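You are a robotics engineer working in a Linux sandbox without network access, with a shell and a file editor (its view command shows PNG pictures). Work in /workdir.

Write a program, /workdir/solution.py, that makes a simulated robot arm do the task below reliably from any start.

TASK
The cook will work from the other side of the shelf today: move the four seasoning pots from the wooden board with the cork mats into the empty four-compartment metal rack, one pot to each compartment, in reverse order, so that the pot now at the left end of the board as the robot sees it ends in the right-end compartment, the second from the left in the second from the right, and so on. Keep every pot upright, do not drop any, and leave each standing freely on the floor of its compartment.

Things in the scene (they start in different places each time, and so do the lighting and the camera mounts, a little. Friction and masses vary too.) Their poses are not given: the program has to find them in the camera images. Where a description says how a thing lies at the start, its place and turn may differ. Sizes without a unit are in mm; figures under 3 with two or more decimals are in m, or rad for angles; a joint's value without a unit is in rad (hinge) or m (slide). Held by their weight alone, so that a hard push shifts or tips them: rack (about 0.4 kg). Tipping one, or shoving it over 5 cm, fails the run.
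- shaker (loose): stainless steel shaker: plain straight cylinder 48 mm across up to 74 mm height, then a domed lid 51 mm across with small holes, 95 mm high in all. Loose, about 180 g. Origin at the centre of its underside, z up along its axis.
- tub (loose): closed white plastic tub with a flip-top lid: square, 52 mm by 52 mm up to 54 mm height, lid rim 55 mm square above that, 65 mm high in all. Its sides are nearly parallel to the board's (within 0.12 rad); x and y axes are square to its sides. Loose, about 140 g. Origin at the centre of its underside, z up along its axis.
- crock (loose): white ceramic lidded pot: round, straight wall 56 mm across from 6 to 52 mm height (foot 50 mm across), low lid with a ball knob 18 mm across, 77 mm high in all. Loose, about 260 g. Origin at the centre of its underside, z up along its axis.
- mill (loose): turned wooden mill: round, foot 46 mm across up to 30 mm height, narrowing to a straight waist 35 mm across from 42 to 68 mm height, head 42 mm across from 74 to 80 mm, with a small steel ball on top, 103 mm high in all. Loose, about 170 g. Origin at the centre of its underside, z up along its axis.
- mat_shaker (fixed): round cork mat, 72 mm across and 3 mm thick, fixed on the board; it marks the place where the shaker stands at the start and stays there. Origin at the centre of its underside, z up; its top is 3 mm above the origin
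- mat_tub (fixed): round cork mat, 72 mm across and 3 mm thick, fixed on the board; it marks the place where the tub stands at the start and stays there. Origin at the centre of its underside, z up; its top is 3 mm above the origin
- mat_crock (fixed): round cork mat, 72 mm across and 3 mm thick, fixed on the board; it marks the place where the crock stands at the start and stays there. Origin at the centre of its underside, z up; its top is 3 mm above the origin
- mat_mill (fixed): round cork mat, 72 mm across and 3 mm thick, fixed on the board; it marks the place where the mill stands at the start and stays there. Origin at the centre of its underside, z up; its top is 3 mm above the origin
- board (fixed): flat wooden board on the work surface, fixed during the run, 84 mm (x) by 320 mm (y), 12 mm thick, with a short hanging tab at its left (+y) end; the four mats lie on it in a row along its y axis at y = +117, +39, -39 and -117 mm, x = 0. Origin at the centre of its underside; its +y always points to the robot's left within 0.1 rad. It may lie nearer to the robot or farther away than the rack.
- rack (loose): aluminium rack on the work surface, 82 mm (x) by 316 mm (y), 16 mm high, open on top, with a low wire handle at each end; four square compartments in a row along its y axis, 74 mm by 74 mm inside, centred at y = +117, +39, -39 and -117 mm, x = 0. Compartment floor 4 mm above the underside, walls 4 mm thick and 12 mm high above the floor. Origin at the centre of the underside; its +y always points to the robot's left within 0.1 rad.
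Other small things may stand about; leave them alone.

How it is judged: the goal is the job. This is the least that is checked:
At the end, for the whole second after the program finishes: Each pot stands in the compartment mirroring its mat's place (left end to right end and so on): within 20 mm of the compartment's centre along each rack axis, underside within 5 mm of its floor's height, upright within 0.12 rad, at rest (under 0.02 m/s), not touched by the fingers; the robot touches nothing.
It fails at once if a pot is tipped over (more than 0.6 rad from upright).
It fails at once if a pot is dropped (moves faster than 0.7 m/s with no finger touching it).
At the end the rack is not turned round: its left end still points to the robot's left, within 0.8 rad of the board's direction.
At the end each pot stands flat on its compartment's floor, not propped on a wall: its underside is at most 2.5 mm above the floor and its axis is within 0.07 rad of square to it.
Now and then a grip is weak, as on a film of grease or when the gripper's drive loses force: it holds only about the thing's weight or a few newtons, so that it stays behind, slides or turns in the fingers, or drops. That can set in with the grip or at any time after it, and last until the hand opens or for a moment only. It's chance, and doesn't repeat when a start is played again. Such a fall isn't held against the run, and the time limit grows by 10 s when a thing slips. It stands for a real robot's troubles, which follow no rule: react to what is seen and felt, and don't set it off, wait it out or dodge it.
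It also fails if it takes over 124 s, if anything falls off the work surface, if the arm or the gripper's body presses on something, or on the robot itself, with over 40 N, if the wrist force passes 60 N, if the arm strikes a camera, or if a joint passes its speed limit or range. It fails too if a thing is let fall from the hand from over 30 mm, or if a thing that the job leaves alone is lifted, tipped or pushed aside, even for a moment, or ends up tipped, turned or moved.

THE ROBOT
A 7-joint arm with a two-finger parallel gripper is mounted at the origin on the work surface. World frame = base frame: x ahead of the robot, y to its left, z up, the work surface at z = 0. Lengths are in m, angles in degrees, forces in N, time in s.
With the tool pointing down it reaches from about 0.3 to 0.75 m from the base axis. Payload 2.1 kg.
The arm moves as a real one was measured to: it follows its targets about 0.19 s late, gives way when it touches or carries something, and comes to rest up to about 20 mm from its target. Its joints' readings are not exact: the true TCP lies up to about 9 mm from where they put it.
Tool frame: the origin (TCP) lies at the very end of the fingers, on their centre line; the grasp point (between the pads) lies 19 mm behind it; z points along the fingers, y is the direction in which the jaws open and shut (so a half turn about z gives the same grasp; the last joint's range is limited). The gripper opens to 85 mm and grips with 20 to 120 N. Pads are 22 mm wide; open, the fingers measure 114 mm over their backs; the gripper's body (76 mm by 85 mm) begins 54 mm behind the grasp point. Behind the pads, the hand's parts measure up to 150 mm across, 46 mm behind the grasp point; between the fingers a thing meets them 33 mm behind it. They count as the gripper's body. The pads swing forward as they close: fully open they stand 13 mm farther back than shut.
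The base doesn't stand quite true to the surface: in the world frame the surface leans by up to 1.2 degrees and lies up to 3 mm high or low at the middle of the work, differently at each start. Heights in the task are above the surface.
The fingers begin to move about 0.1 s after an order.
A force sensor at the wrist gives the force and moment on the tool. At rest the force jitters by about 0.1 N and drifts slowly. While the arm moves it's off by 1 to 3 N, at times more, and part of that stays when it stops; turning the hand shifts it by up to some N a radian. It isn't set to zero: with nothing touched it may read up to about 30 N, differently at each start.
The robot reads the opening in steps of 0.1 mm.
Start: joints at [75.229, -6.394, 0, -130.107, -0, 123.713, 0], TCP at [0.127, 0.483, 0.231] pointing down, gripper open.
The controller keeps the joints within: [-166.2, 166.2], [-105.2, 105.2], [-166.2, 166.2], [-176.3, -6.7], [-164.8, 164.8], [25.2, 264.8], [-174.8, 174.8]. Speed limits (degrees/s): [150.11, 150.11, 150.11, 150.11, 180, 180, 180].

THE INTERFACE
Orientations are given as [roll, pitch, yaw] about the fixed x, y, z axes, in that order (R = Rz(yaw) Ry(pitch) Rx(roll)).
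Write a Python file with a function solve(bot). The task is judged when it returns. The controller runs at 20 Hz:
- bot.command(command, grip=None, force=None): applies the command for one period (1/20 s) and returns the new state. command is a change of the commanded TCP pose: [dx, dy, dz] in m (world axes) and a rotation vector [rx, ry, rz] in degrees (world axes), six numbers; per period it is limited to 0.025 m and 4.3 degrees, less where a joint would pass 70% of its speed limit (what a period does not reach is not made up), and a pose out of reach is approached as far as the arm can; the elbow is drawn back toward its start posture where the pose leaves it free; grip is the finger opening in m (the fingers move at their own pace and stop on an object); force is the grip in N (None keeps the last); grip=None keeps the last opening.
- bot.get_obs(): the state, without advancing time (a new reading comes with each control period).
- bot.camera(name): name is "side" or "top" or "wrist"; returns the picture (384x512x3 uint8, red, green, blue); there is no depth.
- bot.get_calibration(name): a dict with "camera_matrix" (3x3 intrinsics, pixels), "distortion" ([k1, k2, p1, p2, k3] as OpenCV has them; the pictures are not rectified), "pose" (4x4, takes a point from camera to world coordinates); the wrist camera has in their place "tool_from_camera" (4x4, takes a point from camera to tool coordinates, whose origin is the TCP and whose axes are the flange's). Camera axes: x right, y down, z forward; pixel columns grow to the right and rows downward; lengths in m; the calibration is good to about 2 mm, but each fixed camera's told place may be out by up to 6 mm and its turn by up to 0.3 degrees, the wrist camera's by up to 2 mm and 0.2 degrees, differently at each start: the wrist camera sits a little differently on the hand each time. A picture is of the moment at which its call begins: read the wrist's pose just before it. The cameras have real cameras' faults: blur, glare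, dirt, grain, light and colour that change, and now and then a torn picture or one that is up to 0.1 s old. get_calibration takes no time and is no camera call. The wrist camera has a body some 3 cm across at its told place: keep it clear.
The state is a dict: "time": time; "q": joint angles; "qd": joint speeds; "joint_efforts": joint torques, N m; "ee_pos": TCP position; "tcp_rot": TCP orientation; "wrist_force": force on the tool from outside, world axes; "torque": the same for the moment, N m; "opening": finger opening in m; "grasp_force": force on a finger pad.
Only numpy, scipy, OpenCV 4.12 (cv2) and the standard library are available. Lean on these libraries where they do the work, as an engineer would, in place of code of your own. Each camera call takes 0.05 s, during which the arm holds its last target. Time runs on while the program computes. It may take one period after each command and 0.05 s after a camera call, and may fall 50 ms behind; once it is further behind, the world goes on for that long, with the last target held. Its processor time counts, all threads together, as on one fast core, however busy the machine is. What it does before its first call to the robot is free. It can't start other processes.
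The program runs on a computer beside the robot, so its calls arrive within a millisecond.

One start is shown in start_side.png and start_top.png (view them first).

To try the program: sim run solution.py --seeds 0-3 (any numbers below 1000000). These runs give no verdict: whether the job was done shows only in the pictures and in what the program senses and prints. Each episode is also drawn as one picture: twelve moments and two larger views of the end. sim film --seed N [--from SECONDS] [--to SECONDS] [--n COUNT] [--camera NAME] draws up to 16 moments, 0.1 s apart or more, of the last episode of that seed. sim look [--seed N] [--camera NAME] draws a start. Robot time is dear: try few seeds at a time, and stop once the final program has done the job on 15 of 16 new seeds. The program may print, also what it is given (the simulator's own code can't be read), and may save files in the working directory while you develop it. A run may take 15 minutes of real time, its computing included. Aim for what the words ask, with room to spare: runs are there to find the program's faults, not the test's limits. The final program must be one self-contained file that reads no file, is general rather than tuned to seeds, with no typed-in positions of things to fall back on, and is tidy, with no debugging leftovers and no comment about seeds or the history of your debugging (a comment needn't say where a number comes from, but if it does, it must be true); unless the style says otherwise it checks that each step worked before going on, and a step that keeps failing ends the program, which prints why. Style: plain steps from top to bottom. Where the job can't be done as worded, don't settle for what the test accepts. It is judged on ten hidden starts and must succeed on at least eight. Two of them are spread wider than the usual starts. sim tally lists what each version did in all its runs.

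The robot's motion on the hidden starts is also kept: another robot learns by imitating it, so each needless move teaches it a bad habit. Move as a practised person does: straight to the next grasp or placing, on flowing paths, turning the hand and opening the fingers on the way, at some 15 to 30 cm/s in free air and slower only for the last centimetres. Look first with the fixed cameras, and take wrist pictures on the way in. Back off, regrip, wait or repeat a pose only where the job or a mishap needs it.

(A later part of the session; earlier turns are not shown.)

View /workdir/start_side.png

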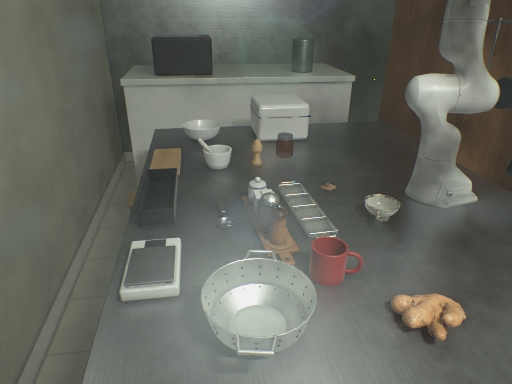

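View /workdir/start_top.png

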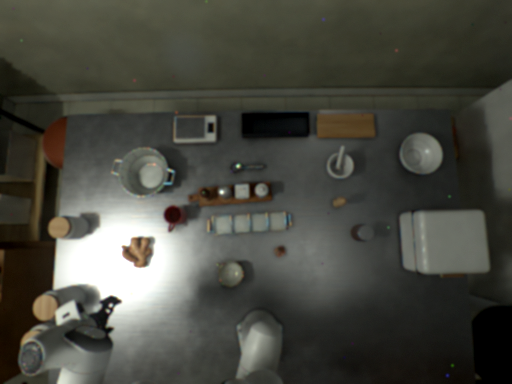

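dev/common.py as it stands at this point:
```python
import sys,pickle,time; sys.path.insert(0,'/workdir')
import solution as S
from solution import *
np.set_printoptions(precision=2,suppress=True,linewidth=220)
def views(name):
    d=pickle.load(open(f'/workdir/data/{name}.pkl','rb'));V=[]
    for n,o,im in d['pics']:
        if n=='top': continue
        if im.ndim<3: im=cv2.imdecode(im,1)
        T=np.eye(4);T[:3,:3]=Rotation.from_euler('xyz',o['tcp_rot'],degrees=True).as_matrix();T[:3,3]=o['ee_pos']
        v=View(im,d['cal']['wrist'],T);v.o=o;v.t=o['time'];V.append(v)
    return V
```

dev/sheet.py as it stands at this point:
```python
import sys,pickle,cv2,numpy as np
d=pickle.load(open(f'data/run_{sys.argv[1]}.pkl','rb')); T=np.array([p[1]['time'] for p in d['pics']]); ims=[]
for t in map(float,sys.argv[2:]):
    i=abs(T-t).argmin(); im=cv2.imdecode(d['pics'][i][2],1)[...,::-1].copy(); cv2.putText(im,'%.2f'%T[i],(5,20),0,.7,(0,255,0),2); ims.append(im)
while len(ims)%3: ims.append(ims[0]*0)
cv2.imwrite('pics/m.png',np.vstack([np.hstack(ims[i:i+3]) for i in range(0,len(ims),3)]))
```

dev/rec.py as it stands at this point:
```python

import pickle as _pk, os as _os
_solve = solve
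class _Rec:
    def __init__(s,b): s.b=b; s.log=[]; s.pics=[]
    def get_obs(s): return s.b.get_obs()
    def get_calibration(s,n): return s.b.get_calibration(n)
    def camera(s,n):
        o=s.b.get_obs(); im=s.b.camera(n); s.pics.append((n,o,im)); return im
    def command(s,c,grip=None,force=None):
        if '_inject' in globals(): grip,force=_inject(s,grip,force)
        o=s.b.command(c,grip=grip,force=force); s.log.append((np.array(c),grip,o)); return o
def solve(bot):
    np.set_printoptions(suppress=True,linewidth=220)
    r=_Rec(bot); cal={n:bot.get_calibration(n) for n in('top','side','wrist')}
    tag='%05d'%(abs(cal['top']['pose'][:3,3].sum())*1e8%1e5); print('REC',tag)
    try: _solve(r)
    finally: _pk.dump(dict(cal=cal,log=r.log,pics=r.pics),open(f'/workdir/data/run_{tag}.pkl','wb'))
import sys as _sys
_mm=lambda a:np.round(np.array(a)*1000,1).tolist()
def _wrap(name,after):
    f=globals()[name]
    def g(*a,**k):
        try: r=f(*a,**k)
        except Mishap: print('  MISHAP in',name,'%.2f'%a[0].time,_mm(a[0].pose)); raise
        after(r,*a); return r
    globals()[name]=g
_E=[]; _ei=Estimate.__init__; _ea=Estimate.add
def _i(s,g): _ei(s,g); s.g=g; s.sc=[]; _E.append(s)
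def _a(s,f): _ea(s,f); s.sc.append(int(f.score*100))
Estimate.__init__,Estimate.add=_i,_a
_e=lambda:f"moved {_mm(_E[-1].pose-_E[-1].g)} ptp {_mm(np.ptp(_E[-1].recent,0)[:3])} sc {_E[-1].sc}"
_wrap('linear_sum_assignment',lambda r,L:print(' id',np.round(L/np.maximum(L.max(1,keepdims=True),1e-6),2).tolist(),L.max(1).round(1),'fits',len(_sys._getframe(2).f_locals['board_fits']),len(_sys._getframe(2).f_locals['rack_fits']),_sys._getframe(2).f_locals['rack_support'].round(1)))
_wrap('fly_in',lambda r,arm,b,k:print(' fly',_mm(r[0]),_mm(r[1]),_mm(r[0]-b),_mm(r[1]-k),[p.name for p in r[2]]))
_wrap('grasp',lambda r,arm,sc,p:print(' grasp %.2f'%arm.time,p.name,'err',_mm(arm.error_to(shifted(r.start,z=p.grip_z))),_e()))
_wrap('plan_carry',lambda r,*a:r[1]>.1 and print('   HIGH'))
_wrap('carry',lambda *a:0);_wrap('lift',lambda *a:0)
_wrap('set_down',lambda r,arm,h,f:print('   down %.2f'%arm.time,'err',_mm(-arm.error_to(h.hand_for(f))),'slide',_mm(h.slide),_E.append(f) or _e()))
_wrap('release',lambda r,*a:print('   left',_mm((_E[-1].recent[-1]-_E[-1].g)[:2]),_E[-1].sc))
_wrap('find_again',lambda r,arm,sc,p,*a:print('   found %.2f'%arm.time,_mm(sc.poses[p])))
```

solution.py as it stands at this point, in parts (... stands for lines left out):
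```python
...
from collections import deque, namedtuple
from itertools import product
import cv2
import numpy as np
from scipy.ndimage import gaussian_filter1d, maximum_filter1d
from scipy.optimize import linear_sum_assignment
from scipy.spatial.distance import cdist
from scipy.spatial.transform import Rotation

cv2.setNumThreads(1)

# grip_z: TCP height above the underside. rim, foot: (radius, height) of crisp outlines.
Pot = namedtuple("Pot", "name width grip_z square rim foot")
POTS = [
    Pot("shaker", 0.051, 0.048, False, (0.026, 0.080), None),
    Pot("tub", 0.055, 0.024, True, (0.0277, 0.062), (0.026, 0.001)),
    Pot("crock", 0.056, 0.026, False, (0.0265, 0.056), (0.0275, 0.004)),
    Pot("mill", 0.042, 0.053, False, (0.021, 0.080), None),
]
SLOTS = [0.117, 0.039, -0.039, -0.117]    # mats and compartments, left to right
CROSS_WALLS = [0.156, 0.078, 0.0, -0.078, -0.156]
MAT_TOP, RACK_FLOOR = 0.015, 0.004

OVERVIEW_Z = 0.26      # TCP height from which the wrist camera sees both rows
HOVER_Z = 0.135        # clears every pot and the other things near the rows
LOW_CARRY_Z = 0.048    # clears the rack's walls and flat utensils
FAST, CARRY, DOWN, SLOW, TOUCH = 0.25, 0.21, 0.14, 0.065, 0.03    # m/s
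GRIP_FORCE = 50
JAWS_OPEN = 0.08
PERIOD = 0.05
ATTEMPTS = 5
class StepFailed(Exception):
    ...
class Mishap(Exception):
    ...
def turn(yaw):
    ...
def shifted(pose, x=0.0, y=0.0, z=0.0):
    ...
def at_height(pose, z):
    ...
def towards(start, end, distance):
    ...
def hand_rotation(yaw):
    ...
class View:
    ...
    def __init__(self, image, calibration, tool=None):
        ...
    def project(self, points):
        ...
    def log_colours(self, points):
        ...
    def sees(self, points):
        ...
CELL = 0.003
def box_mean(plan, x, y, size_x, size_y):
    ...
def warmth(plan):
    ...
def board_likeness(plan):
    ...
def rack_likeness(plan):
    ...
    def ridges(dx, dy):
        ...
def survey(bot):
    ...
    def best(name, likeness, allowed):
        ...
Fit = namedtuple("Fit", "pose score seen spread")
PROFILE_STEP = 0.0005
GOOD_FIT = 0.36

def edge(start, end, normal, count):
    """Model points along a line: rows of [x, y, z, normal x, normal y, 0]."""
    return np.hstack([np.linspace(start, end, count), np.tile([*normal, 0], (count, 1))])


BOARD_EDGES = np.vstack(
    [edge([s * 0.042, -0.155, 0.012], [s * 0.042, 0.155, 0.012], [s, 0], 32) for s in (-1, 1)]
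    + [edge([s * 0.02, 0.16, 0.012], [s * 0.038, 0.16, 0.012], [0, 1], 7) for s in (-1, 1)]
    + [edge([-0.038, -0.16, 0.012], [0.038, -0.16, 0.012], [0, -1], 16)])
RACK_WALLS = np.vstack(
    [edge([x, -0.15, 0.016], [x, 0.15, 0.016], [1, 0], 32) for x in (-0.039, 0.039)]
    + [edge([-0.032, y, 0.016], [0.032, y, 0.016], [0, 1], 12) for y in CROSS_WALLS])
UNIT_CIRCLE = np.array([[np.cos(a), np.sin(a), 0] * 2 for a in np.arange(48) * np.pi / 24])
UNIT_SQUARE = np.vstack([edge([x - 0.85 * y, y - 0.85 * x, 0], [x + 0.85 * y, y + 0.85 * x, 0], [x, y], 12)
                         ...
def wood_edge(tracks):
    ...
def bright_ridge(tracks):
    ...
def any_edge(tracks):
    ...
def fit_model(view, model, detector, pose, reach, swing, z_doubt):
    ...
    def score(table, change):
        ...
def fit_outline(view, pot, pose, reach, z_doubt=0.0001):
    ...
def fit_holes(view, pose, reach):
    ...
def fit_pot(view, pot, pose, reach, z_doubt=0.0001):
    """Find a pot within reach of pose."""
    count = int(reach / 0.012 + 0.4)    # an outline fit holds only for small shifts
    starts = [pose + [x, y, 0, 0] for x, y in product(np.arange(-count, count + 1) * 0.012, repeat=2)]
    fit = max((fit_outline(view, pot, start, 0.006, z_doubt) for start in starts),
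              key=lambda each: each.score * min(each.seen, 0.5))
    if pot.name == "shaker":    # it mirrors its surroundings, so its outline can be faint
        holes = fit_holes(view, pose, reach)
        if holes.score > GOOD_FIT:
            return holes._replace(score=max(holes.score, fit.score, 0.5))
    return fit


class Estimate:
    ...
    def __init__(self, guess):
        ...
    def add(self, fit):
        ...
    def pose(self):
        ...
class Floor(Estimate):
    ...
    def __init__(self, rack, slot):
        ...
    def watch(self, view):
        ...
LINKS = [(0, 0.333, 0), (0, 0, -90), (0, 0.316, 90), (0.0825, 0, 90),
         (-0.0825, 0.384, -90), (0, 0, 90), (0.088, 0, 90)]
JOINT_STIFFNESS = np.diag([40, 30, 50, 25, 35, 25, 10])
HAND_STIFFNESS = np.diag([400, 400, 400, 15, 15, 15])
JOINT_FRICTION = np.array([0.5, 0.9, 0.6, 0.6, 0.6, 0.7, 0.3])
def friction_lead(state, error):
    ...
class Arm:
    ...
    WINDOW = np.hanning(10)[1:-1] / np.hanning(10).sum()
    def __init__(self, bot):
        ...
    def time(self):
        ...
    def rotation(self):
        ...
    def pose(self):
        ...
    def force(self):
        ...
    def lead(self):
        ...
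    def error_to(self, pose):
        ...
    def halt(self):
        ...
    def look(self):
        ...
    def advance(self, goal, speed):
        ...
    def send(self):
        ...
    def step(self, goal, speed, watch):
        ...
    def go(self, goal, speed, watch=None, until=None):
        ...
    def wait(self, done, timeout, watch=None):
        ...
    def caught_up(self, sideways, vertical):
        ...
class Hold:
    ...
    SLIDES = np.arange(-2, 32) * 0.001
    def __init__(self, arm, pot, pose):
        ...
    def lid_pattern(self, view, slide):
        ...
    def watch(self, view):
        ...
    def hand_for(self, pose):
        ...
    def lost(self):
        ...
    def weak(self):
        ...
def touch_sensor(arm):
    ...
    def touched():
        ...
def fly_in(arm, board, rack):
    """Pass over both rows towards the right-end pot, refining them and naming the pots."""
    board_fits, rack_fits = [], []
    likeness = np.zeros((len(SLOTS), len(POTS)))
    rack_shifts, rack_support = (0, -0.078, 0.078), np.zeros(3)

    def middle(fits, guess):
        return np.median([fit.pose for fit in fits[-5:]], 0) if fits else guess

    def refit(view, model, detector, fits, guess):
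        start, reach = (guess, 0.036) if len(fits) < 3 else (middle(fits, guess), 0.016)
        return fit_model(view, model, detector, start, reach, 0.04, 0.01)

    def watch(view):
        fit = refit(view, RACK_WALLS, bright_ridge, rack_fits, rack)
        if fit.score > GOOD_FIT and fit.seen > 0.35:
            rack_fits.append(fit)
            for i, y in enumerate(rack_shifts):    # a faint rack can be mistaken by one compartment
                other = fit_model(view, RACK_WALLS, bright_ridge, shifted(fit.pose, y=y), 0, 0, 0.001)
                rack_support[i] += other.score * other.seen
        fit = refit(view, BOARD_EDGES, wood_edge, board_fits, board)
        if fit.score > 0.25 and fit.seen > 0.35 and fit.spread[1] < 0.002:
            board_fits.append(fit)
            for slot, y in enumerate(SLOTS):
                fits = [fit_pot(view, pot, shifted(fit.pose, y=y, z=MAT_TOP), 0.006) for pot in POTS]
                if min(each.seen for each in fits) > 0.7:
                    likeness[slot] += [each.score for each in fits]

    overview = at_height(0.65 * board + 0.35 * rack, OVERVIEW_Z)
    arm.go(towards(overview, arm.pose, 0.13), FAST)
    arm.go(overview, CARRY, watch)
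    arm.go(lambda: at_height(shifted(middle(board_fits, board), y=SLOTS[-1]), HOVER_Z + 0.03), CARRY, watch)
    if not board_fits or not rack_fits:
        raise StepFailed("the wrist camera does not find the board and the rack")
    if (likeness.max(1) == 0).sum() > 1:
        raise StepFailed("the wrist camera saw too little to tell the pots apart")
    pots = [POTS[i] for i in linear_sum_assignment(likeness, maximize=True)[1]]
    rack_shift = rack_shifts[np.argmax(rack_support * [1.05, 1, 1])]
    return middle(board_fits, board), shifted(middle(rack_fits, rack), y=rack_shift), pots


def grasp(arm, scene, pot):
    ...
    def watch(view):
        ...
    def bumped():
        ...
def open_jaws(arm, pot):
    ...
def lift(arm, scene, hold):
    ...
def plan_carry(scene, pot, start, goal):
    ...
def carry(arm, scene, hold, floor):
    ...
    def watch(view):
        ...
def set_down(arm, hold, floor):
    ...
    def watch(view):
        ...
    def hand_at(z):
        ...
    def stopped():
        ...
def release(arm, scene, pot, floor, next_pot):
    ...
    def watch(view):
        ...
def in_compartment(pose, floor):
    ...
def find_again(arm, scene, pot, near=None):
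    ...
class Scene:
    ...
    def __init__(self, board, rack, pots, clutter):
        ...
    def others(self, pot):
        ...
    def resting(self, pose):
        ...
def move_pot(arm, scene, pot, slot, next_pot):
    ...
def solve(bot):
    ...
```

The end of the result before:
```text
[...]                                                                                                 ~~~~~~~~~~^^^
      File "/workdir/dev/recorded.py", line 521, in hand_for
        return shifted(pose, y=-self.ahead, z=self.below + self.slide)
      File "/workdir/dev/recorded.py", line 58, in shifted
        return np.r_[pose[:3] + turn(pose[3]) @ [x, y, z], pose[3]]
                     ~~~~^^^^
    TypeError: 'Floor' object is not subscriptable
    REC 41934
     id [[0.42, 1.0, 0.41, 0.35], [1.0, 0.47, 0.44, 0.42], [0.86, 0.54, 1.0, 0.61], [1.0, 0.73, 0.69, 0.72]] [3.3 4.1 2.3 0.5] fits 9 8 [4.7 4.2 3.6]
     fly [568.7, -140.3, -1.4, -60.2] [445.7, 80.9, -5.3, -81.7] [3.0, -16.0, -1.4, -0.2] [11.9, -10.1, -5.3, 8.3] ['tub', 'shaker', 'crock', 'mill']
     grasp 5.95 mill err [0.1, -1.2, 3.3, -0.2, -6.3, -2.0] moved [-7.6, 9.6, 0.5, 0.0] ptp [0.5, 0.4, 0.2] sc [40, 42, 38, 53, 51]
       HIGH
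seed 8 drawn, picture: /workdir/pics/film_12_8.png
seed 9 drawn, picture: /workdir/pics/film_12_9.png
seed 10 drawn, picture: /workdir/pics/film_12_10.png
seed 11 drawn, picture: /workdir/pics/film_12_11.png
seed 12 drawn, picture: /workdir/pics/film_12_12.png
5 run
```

```bash
cd /workdir; sed -i 's/h.hand_for(f))/h.hand_for(f.pose))/' dev/rec.py; cat > dev/t_b.py <<'E'
from common import *
np.set_printoptions(precision=1)
for n,b,order in(('44970',[421.6,-31.7,0,-89.5],[3,0,1,2]),('41934',[568.7,-140.3,0,-60.2],[1,0,2,3]),('41820',[457.8,-30.3,0,62.1],[1,0,2,3]),('95682',[536.3,17.6,0,-76.1],[3,0,1,2])):
    print(n);b=np.array(b)/1000
    for v in views('run_'+n)[:14]:
        f=fit_model(v,BOARD_EDGES,wood_edge,b,.016,.04,.01);r=[]
        for k,y in zip(order,SLOTS):
            p=shifted(f.pose,y=y,z=MAT_TOP);g=fit_pot(v,POTS[k],p,.014,.01)
            r.append(f'{(g.pose-p)[:3]*1000} {g.score:.2f}' if g.seen>.7 else '-')
        print('%.1f'%v.t,(v.tool[:3,3]-b[:3])*1000,f.pose*1000,'%.2f %.2f'%(f.score,f.seen),f.spread[1:3]*1000,*r)
E
python3 dev/t_b.py; python3 dev/sheet.py 44970 2.8 3.2 3.6 4 4.4 4.8; cp pics/m.png pics/m1.png;  python3 dev/sheet.py 41934 3.0 3.4 3.8 4.2 4.6 5
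```

View /workdir/pics/m1.png

```text
44970
2.2 [-54.7 194.3 248.7] [427.6 -29.5  -4.4 -80.2] 0.63 0.41 [0.6 2.9] [ -2.2   2.8 -10.2] 0.43 - - -
2.4 [-27.7 158.8 250.8] [427.6 -30.   -8.8 -78.3] 0.63 0.49 [0.8 2.7] [ -2.5   4.  -11.8] 0.52 [-1. -1.  0.] 0.75 - -
2.6 [ -3.1 126.1 252.1] [426.4 -30.1 -11.8 -80.4] 0.63 0.55 [0.9 2.3] [-3.7  4.2 -7.3] 0.46 [-1.5 -1.   0. ] 0.73 - -
2.8 [ 20.5  92.8 254.3] [424.7 -30.8 -11.1 -86.5] 0.56 0.62 [1.1 2.6] [ -4.4   6.7 -10.4] 0.46 [-2.   0.5  0. ] 0.70 - -
3.0 [ 44.1  59.5 257.1] [423.6 -31.7 -11.8 -85. ] 0.49 0.68 [1.3 2.7] [ -5.1   8.7 -10.1] 0.57 [-2.5  2.   0. ] 0.67 [2.6 3.7 8.5] 0.69 -
3.2 [ 63.3  29.4 257.1] [426.5 -40.9 -12.2 -87.4] 0.44 0.74 [1.6 2.6] [ -5.6   8.4 -10. ] 0.52 [-2.5  1.5  0. ] 0.70 [2.7 3.  5.8] 0.66 -
3.4 [ 61.1   5.  244.3] [421.8 -31.7 -11.1 -92.8] 0.45 0.81 [1.6 2.4] [-5.1  8.5 -6.6] 0.53 [-3.   2.5  0. ] 0.73 [2.  3.7 4.2] 0.68 [-4.2 -3.8 -1.4] 0.69
3.6 [ 46.  -29.2 223.9] [420.9 -32.5  -9.2 -91.4] 0.45 1.00 [0.4 0.9] - [-2.   4.5  0. ] 0.69 [2.4 5.4 3.1] 0.64 [-2.6 -1.8  2.6] 0.73
3.8 [ 26.8 -63.  203.1] [419.7 -31.5 -12.6 -89.4] 0.52 0.79 [0.5 2.5] - [-1.5  8.   0. ] 0.65 [3.1 6.2 5. ] 0.64 [-2.  -1.2  5.3] 0.72
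4.0 [  7.7 -93.9 183.1] [419.1 -30.  -12.3 -88.8] 0.57 0.69 [0.4 2.3] - - [3.3 6.1 4.9] 0.67 [-1.7 -2.2  6.9] 0.74
4.2 [  -9.  -116.6  165.7] [418.6 -28.5 -11.7 -85.4] 0.60 0.62 [0.4 2.2] - - [3.1 5.5 3.8] 0.65 [-2.1 -3.1  7. ] 0.73
4.4 [ -14.2 -118.1  143. ] [418.5 -27.8 -11.5 -83.3] 0.60 0.55 [0.4 2.1] - - [2.7 4.9 6. ] 0.64 [-2.3 -3.2  6.9] 0.74
4.6 [ -14.4 -114.4  116.1] [419.3 -27.5 -10.3 -88.9] 0.62 0.45 [0.4 2.1] - - - [-2.4 -3.   6.2] 0.74
4.8 [ -14.8 -113.4   88.5] [419.8 -26.9  -9.7 -90.4] 0.63 0.40 [0.5 2.1] - - - [-2.6 -2.9  5.6] 0.74
41934
2.4 [-176.   261.8  249.2] [ 573.4 -136.3    3.4  -52.3] 0.46 0.31 [0.8 7.4] - - - -
2.5 [-148.5  223.5  250.9] [ 572.  -137.8    8.3  -50.7] 0.55 0.38 [0.6 4.4] [ 5.2  5.  -7.3] 0.63 - - -
2.8 [-122.8  186.   253. ] [ 572.  -138.2    4.5  -54.9] 0.42 0.46 [1.  4.4] [ 4.3  5.  -6.8] 0.63 [4. 4. 0.] 0.81 - -
3.0 [-99.4 154.1 255.2] [ 572.1 -139.4    2.2  -52.4] 0.41 0.51 [1.1 3.9] [ 3.   6.5 -5. ] 0.54 [3.5 5.  0. ] 0.77 - -
3.1 [-75.8 120.7 257.7] [ 571.4 -139.9    0.8  -56.7] 0.44 0.57 [1.3 3.4] [ 2.   6.6 -2.9] 0.52 [2.5 5.5 0. ] 0.77 - -
3.4 [-55.4  91.5 258. ] [ 570.5 -139.9    0.7  -57.5] 0.46 0.64 [1.5 3.3] [ 0.1  5.7 -0.8] 0.60 [2.  5.5 0. ] 0.78 [1.8 1.8 0.4] 0.65 -
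3.5 [-47.2  65.4 247.3] [ 569.8 -138.9   -1.7  -61.8] 0.53 0.61 [1.7 2.5] [-0.7  5.2  1.2] 0.59 [1.5 5.5 0. ] 0.80 [1.  1.1 4.9] 0.75 -
3.8 [-40.5  29.4 230.4] [ 568.6 -138.8   -1.8  -60.9] 0.57 0.63 [1.8 2.3] - [2.  6.5 0. ] 0.78 [1.4 1.5 3.2] 0.73 -
4.0 [-33.8  -9.5 213.4] [ 568.4 -145.6   -2.9  -69.8] 0.62 0.66 [2.  2.1] - [2. 8. 0.] 0.77 [1.2 9.  2.1] 0.53 [-3.1  8.3 -5.1] 0.49
4.2 [-26.6 -47.5 197. ] [ 566.6 -141.    -1.5  -62.2] 0.71 0.69 [0.5 2. ] - [ 1.5 11.5  0. ] 0.73 [1.1 5.1 2.8] 0.62 [-3.7  6.6 -8.7] 0.40
4.3 [-19.3 -84.  180.3] [ 568.2 -151.8   -6.3  -64.5] 0.71 0.59 [0.4 2.1] - - [1.3 4.3 3.7] 0.61 [-3.8  8.3 -5. ] 0.50
4.5 [ -13.7 -113.4  162.7] [ 564.9 -138.9   -1.9  -61. ] 0.70 0.50 [0.4 2.4] - - [1.9 5.2 3.6] 0.49 [-3.7  9.3 -2.7] 0.39
4.8 [ -10.4 -121.2  138.1] [ 564.5 -138.4   -0.8  -57.5] 0.68 0.48 [0.4 2. ] - - - [-4.5  7.9 -4.3] 0.38
5.0 [  -9.1 -120.3  111.9] [ 565.3 -137.8   -0.8  -62.4] 0.70 0.43 [0.4 2.1] - - - [-5.1  7.9 -3.5] 0.44
41820
2.3 [-75.5 159.4 249.2] [464.  -24.6  -3.3  67.9] 0.42 0.48 [1.  4.2] [-0.7 -1.2  1.8] 0.67 [ 0.5 -5.   0. ] 0.67 - -
2.5 [-48.5 122.  250.7] [463.  -26.8  -3.2  65.5] 0.47 0.56 [1.4 2.9] [-1.6  0.6  1.8] 0.64 [-0.5 -2.   0. ] 0.72 - -
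2.7 [-23.3  85.2 252.7] [461.7 -26.9  -6.6  65.4] 0.53 0.65 [1.4 2.2] [-1.2  0.6  4.8] 0.55 [-1. -1.  0.] 0.72 [ 1.6 -4.2 -0.1] 0.65 -
2.9 [ -0.2  52.1 255. ] [460.8 -32.5  -6.7  62.6] 0.48 0.71 [1.9 2.4] [2.7 7.2 0.8] 0.45 [-1.   5.5  0. ] 0.69 [1.2 2.6 4.3] 0.73 -
3.1 [ 23.4  18.6 257.4] [459.  -29.4  -6.2  65.7] 0.48 0.78 [1.6 2.4] [-1.   5.3 -1.4] 0.49 [-1.   2.5  0. ] 0.59 [ 1.6 -0.7  2.6] 0.73 -
3.3 [ 42.2 -10.7 256.9] [457.8 -30.7  -5.2  63.9] 0.49 1.00 [0.4 1.2] [-1.1  7.2 -3.8] 0.48 [-1.5  4.   0. ] 0.57 [1.6 0.1 2.7] 0.72 [-4.5 -0.9 -5.1] 0.61
3.5 [ 43.  -35.4 240.6] [457.1 -30.3  -5.7  61.3] 0.48 1.00 [0.4 1.1] [-0.8  5.9  0.9] 0.42 [-1.   5.5  0. ] 0.52 [1.8 0.3 3. ] 0.70 [-4.6 -0.  -5.2] 0.56
3.7 [ 31.7 -65.8 215.1] [456.4 -29.1  -6.5  61.2] 0.55 0.79 [0.5 2.3] - [-1.   7.5  0. ] 0.50 [ 2.4 -0.2  6. ] 0.69 [-4.3  0.9 -4.6] 0.58
3.9 [ 17.3 -95.7 188.8] [455.5 -27.7  -8.3  63.3] 0.59 0.70 [0.4 2.2] - - [ 2.5 -0.7  7.8] 0.62 [-3.9  1.4 -2.9] 0.56
4.1 [   7.  -118.   164.3] [454.8 -26.6  -7.8  66.1] 0.61 0.62 [0.5 2.2] - - [2.1 1.4 4.3] 0.47 [-3.6  1.9 -1.3] 0.58
4.3 [   3.7 -119.8  140.2] [455.2 -25.7  -6.9  62.4] 0.62 0.50 [0.4 2.2] - - [ 0.6 -3.6  6.5] 0.39 [-3.2  1.4 -0.8] 0.58
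4.5 [   3.6 -112.1  114.3] [456.  -25.   -5.6  58.9] 0.63 0.45 [0.4 2.2] - - - [-3.3  0.6  0.1] 0.56
4.7 [   1.5 -110.5   89.4] [455.8 -24.9  -4.   63.4] 0.64 0.41 [0.4 2. ] - - - [-3.   0.6  1. ] 0.51
5.6 [   2.  -110.8   59.8] [455.7 -24.1  -2.9  65. ] 0.59 0.37 [0.4 2. ] - - - [-3.2 -2.5  6.1] 0.38
95682
2.3 [-110.7  162.1  248.6] [540.1  21.    4.5 -70.3] 0.47 0.51 [0.9 3.5] [  4.4   7.6 -16.3] 0.52 [ 2.5 -0.5  0. ] 0.72 - -
2.5 [-78.5 126.9 250.8] [540.   22.8   2.4 -72.7] 0.46 0.57 [1.3 3. ] [  2.1   6.5 -15. ] 0.65 [ 2.5 -3.5  0. ] 0.74 - -
2.7 [-49.3  96.4 253.2] [539.6  20.2  -1.5 -71.9] 0.48 0.63 [1.2 3. ] [  0.9  10.  -13.7] 0.60 [ 2.5 -1.   0. ] 0.64 [0.1 4.7 0.8] 0.58 -
2.9 [-21.6  68.1 255.5] [538.8  18.5  -1.4 -73.4] 0.59 0.68 [1.1 2.3] [ -0.5  11.4 -12.6] 0.57 [1.5 0.5 0. ] 0.63 [-0.4  6.4  4.1] 0.69 -
3.1 [  6.4  38.9 257.9] [537.6  17.1  -1.9 -76.7] 0.57 0.73 [1.3 2.4] [ -2.1  13.  -12. ] 0.50 [1.  1.5 0. ] 0.65 [0.1 6.9 4.9] 0.69 -
3.3 [ 30.2  12.1 257.2] [536.4  16.4  -2.4 -76.4] 0.48 0.79 [1.6 2.6] [ -2.1  13.  -10.4] 0.45 [0.5 2.  0. ] 0.58 [1.2 7.  4.3] 0.67 [-1.   3.  -5.2] 0.70
3.5 [ 32.8 -13.1 241.8] [535.4  16.9  -3.2 -79.8] 0.51 1.00 [0.4 0.9] [-1.4 11.9 -5.3] 0.47 [1. 3. 0.] 0.60 [0.5 7.  4.5] 0.66 [0.5 3.2 1.7] 0.71
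3.7 [ 24.1 -46.6 218.7] [534.3  18.2  -3.2 -77.1] 0.53 0.85 [0.5 2.4] - [1.5 3.  0. ] 0.50 [1.5 6.6 2.9] 0.63 [1.2 3.  3.7] 0.69
3.9 [ 10.5 -82.1 194.5] [533.2  19.3  -3.3 -75. ] 0.54 0.72 [0.4 2.4] - - [1.6 6.8 3.3] 0.65 [1.  3.3 3. ] 0.69
4.1 [  -4.4 -111.8  173.3] [532.2  20.8  -3.6 -72.4] 0.57 0.64 [0.5 2.4] - - [1.6 6.8 3.5] 0.62 [1.2 2.2 5.6] 0.69
4.3 [ -12.1 -122.3  148.8] [531.9  21.8  -3.9 -71.5] 0.59 0.57 [0.5 2.1] - - - [0.9 1.9 5.8] 0.67
4.5 [ -12.2 -113.7  118. ] [532.9  22.3  -3.  -79.2] 0.60 0.45 [0.5 2.2] - - - [0.9 1.9 5.1] 0.67
4.7 [ -12.1 -110.    88.3] [533.1  23.   -1.5 -78.2] 0.64 0.41 [0.4 2. ] - - - [0.5 1.4 5. ] 0.70
4.9 [ -13.3 -111.3   65. ] [533.2  23.4  -1.2 -78.9] 0.61 0.37 [0.5 2. ] - - - [0.4 1.3 5.1] 0.71
```

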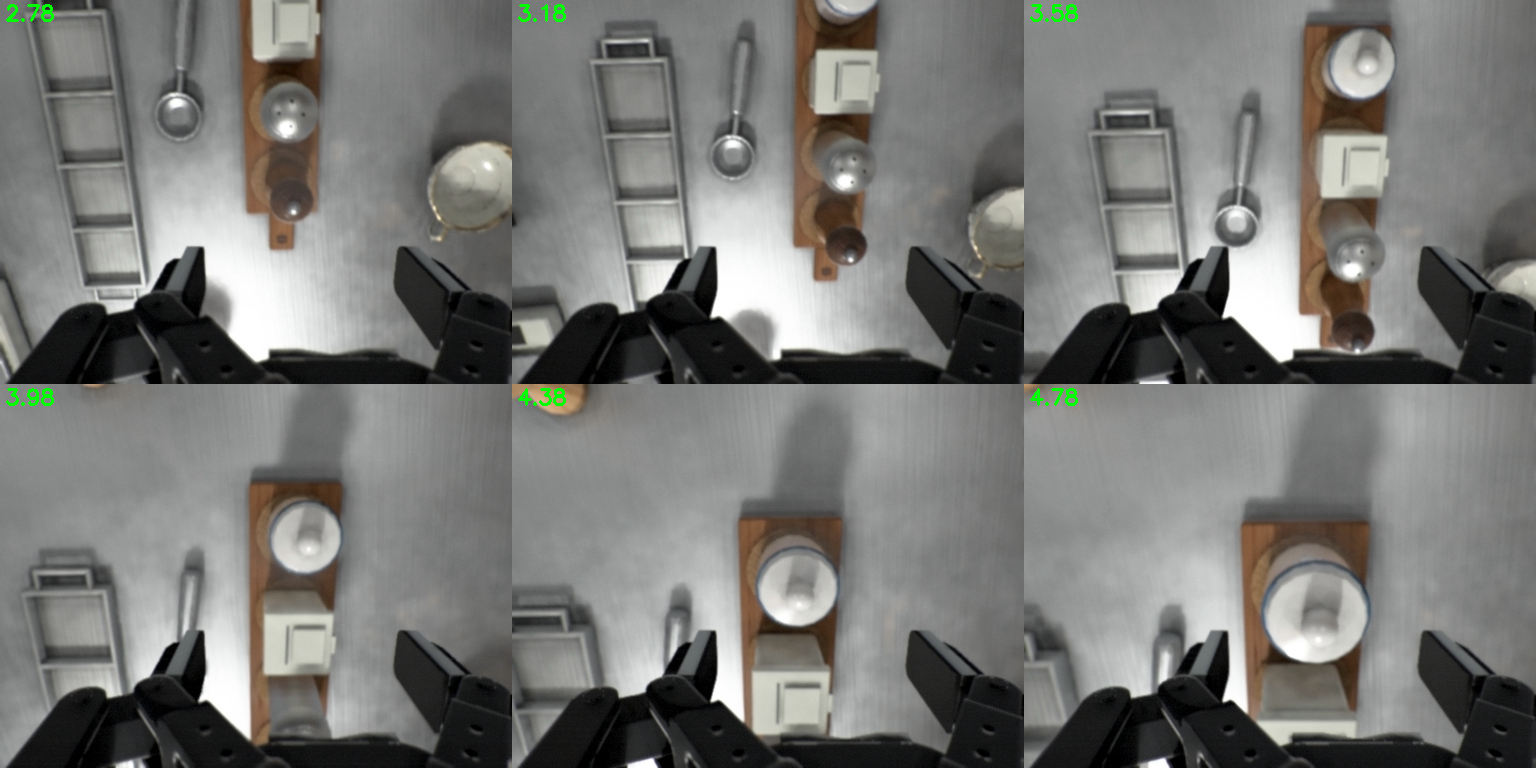

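View /workdir/pics/m.png

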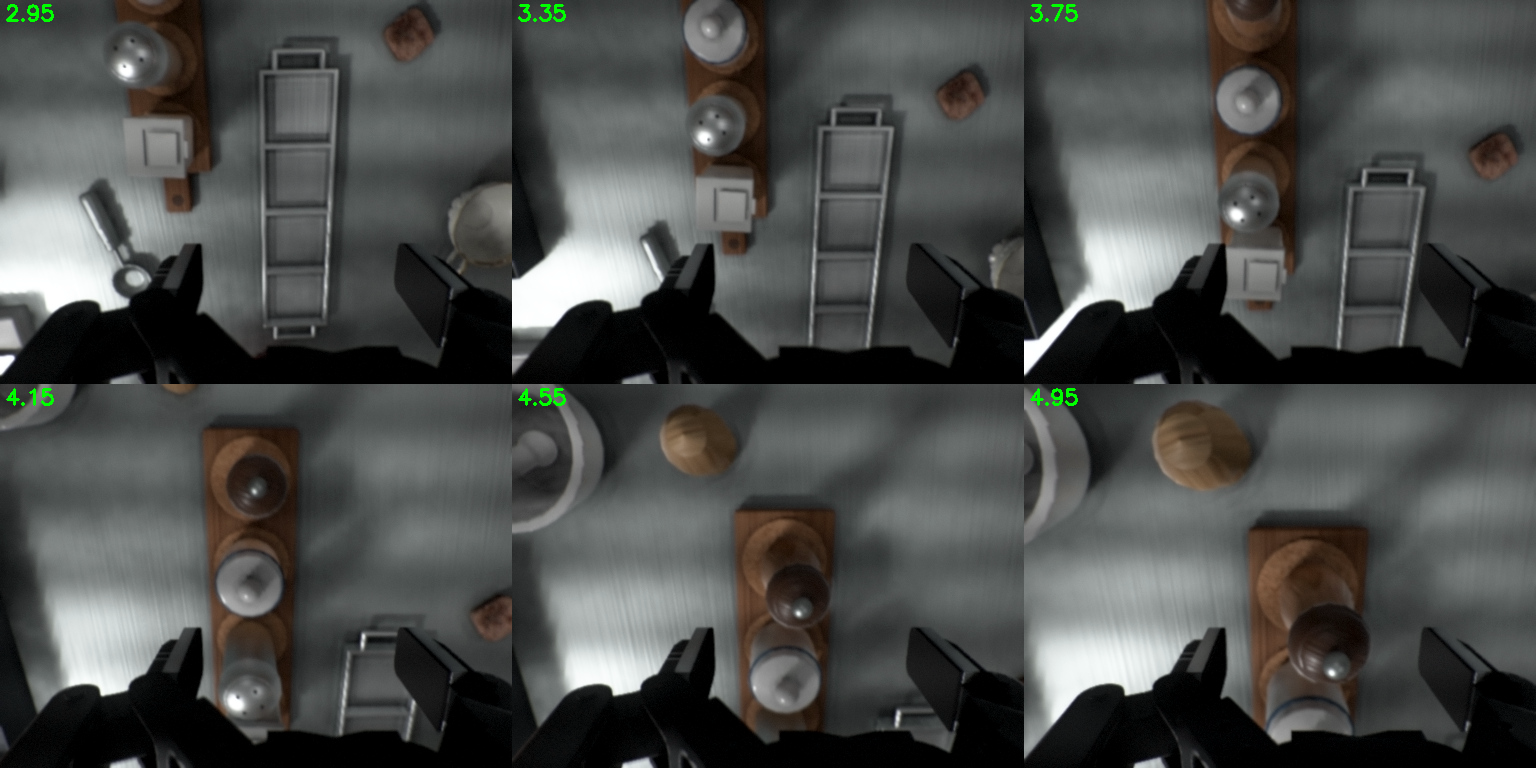

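```bash
cd /workdir; python3 - <<'E'
s=open('solution.py').read()
def rep(a,b):
    global s
    assert a in s,a
    s=s.replace(a,b)
rep("(0.0277, 0.062), (0.026, 0.001)","(0.028, 0.063), (0.0263, 0.002)")
rep("(0.0265, 0.056), (0.0275, 0.004)","(0.0265, 0.057), (0.028, 0.006)")
rep("(0.021, 0.080)","(0.0207, 0.080)")
rep("s * 0.042,","s * 0.0417,")
rep("int(reach / 0.012 + 0.4)","int(reach / 0.012)")
rep("start, 0.006, z_doubt)","start, 0.008, z_doubt)")
rep("z=MAT_TOP), 0.006)","z=MAT_TOP), 0.01)")
rep('''        if holes.score > GOOD_FIT:
            return holes._replace(score=max(holes.score, fit.score, 0.5))''','''        if holes.score > max(GOOD_FIT, fit.score - 0.1):
            return holes''')
rep("y=SLOTS[-1]), HOVER_Z + 0.03)","y=SLOTS[-1]), HOVER_Z + 0.01)")
open('solution.py','w').write(s)
E
cat > dev/t_id2.py <<'E'
from common import *
D=[('44970',[421.6,-31.7,-9,-89.5],[3,0,1,2]),('41934',[568.7,-140.3,0,-60.2],[1,0,2,3]),('41820',[457.8,-30.3,0,62.1],[1,0,2,3]),('95682',[536.3,17.6,0,-76.1],[3,0,1,2]),('32180',[546,-17,0,61],[0,1,3,2]),('63440',[427,-93,0,-64],[3,1,0,2]),('84468',[538,-52,0,-71],[1,0,3,2]),('96274',[607,-119,0,22],[1,3,0,2])]
def mk(pw,fl,al):
    def any_edge(tracks):
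        colour = np.exp((tracks - tracks.mean()) *pw)/pw/2
        across = np.linalg.norm(gaussian_filter1d(colour.mean(0), 1.2, axis=1, order=1), axis=2)
        along = np.linalg.norm(gaussian_filter1d(colour[0] - colour[1], 1.2, axis=1), axis=2) / 4
        return 2 * (across - al * along) / (fl + gaussian_filter1d(across, 8, axis=1))
    return any_edge
VV=[[(v,fit_model(v,BOARD_EDGES,wood_edge,np.array(b)/1000,.016,.04,.01)) for v in views('run_'+n)[:13]] for n,b,o in D]
for par in((.5,.008,2.5),(.05,.008,2.5),(.05,.004,2.5),(.05,.004,4),(.05,.002,4)):
    S.any_edge=mk(*par);T=[[] for _ in range(4)];F=[[] for _ in range(4)]
    for V,(n,b,o) in zip(VV,D):
        for v,f in V:
            for k,y in zip(o,SLOTS):
                G=[fit_pot(v,p,shifted(f.pose,y=y,z=MAT_TOP),.01) for p in POTS]
                if min(g.seen for g in G)>.7:
                    for j,g in enumerate(G): (T if j==k else F)[j].append(g.score)
    print(par,*[f'{np.percentile(t,[5,50])}/{np.percentile(f,[50,95])}' for t,f in zip(T,F)])
E
OMP_NUM_THREADS=1 python3 dev/t_id2.py
```

```text
(0.5, 0.008, 2.5) [0.43 0.7 ]/[0.28 0.54] [0.42 0.58]/[0.28 0.35] [0.5 0.7]/[0.22 0.42] [0.37 0.49]/[0.29 0.41]
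(0.05, 0.008, 2.5) [0.43 0.7 ]/[0.28 0.55] [0.42 0.58]/[0.28 0.35] [0.51 0.7 ]/[0.22 0.41] [0.36 0.48]/[0.29 0.4 ]
(0.05, 0.004, 2.5) [0.44 0.7 ]/[0.29 0.57] [0.45 0.6 ]/[0.3  0.37] [0.53 0.71]/[0.24 0.44] [0.38 0.5 ]/[0.3  0.42]
(0.05, 0.004, 4) [0.43 0.7 ]/[0.21 0.46] [0.38 0.54]/[0.22 0.3 ] [0.41 0.62]/[0.16 0.33] [0.25 0.39]/[0.21 0.33]
(0.05, 0.002, 4) [0.43 0.7 ]/[0.22 0.47] [0.4  0.55]/[0.23 0.31] [0.41 0.63]/[0.17 0.34] [0.25 0.39]/[0.22 0.34]
```

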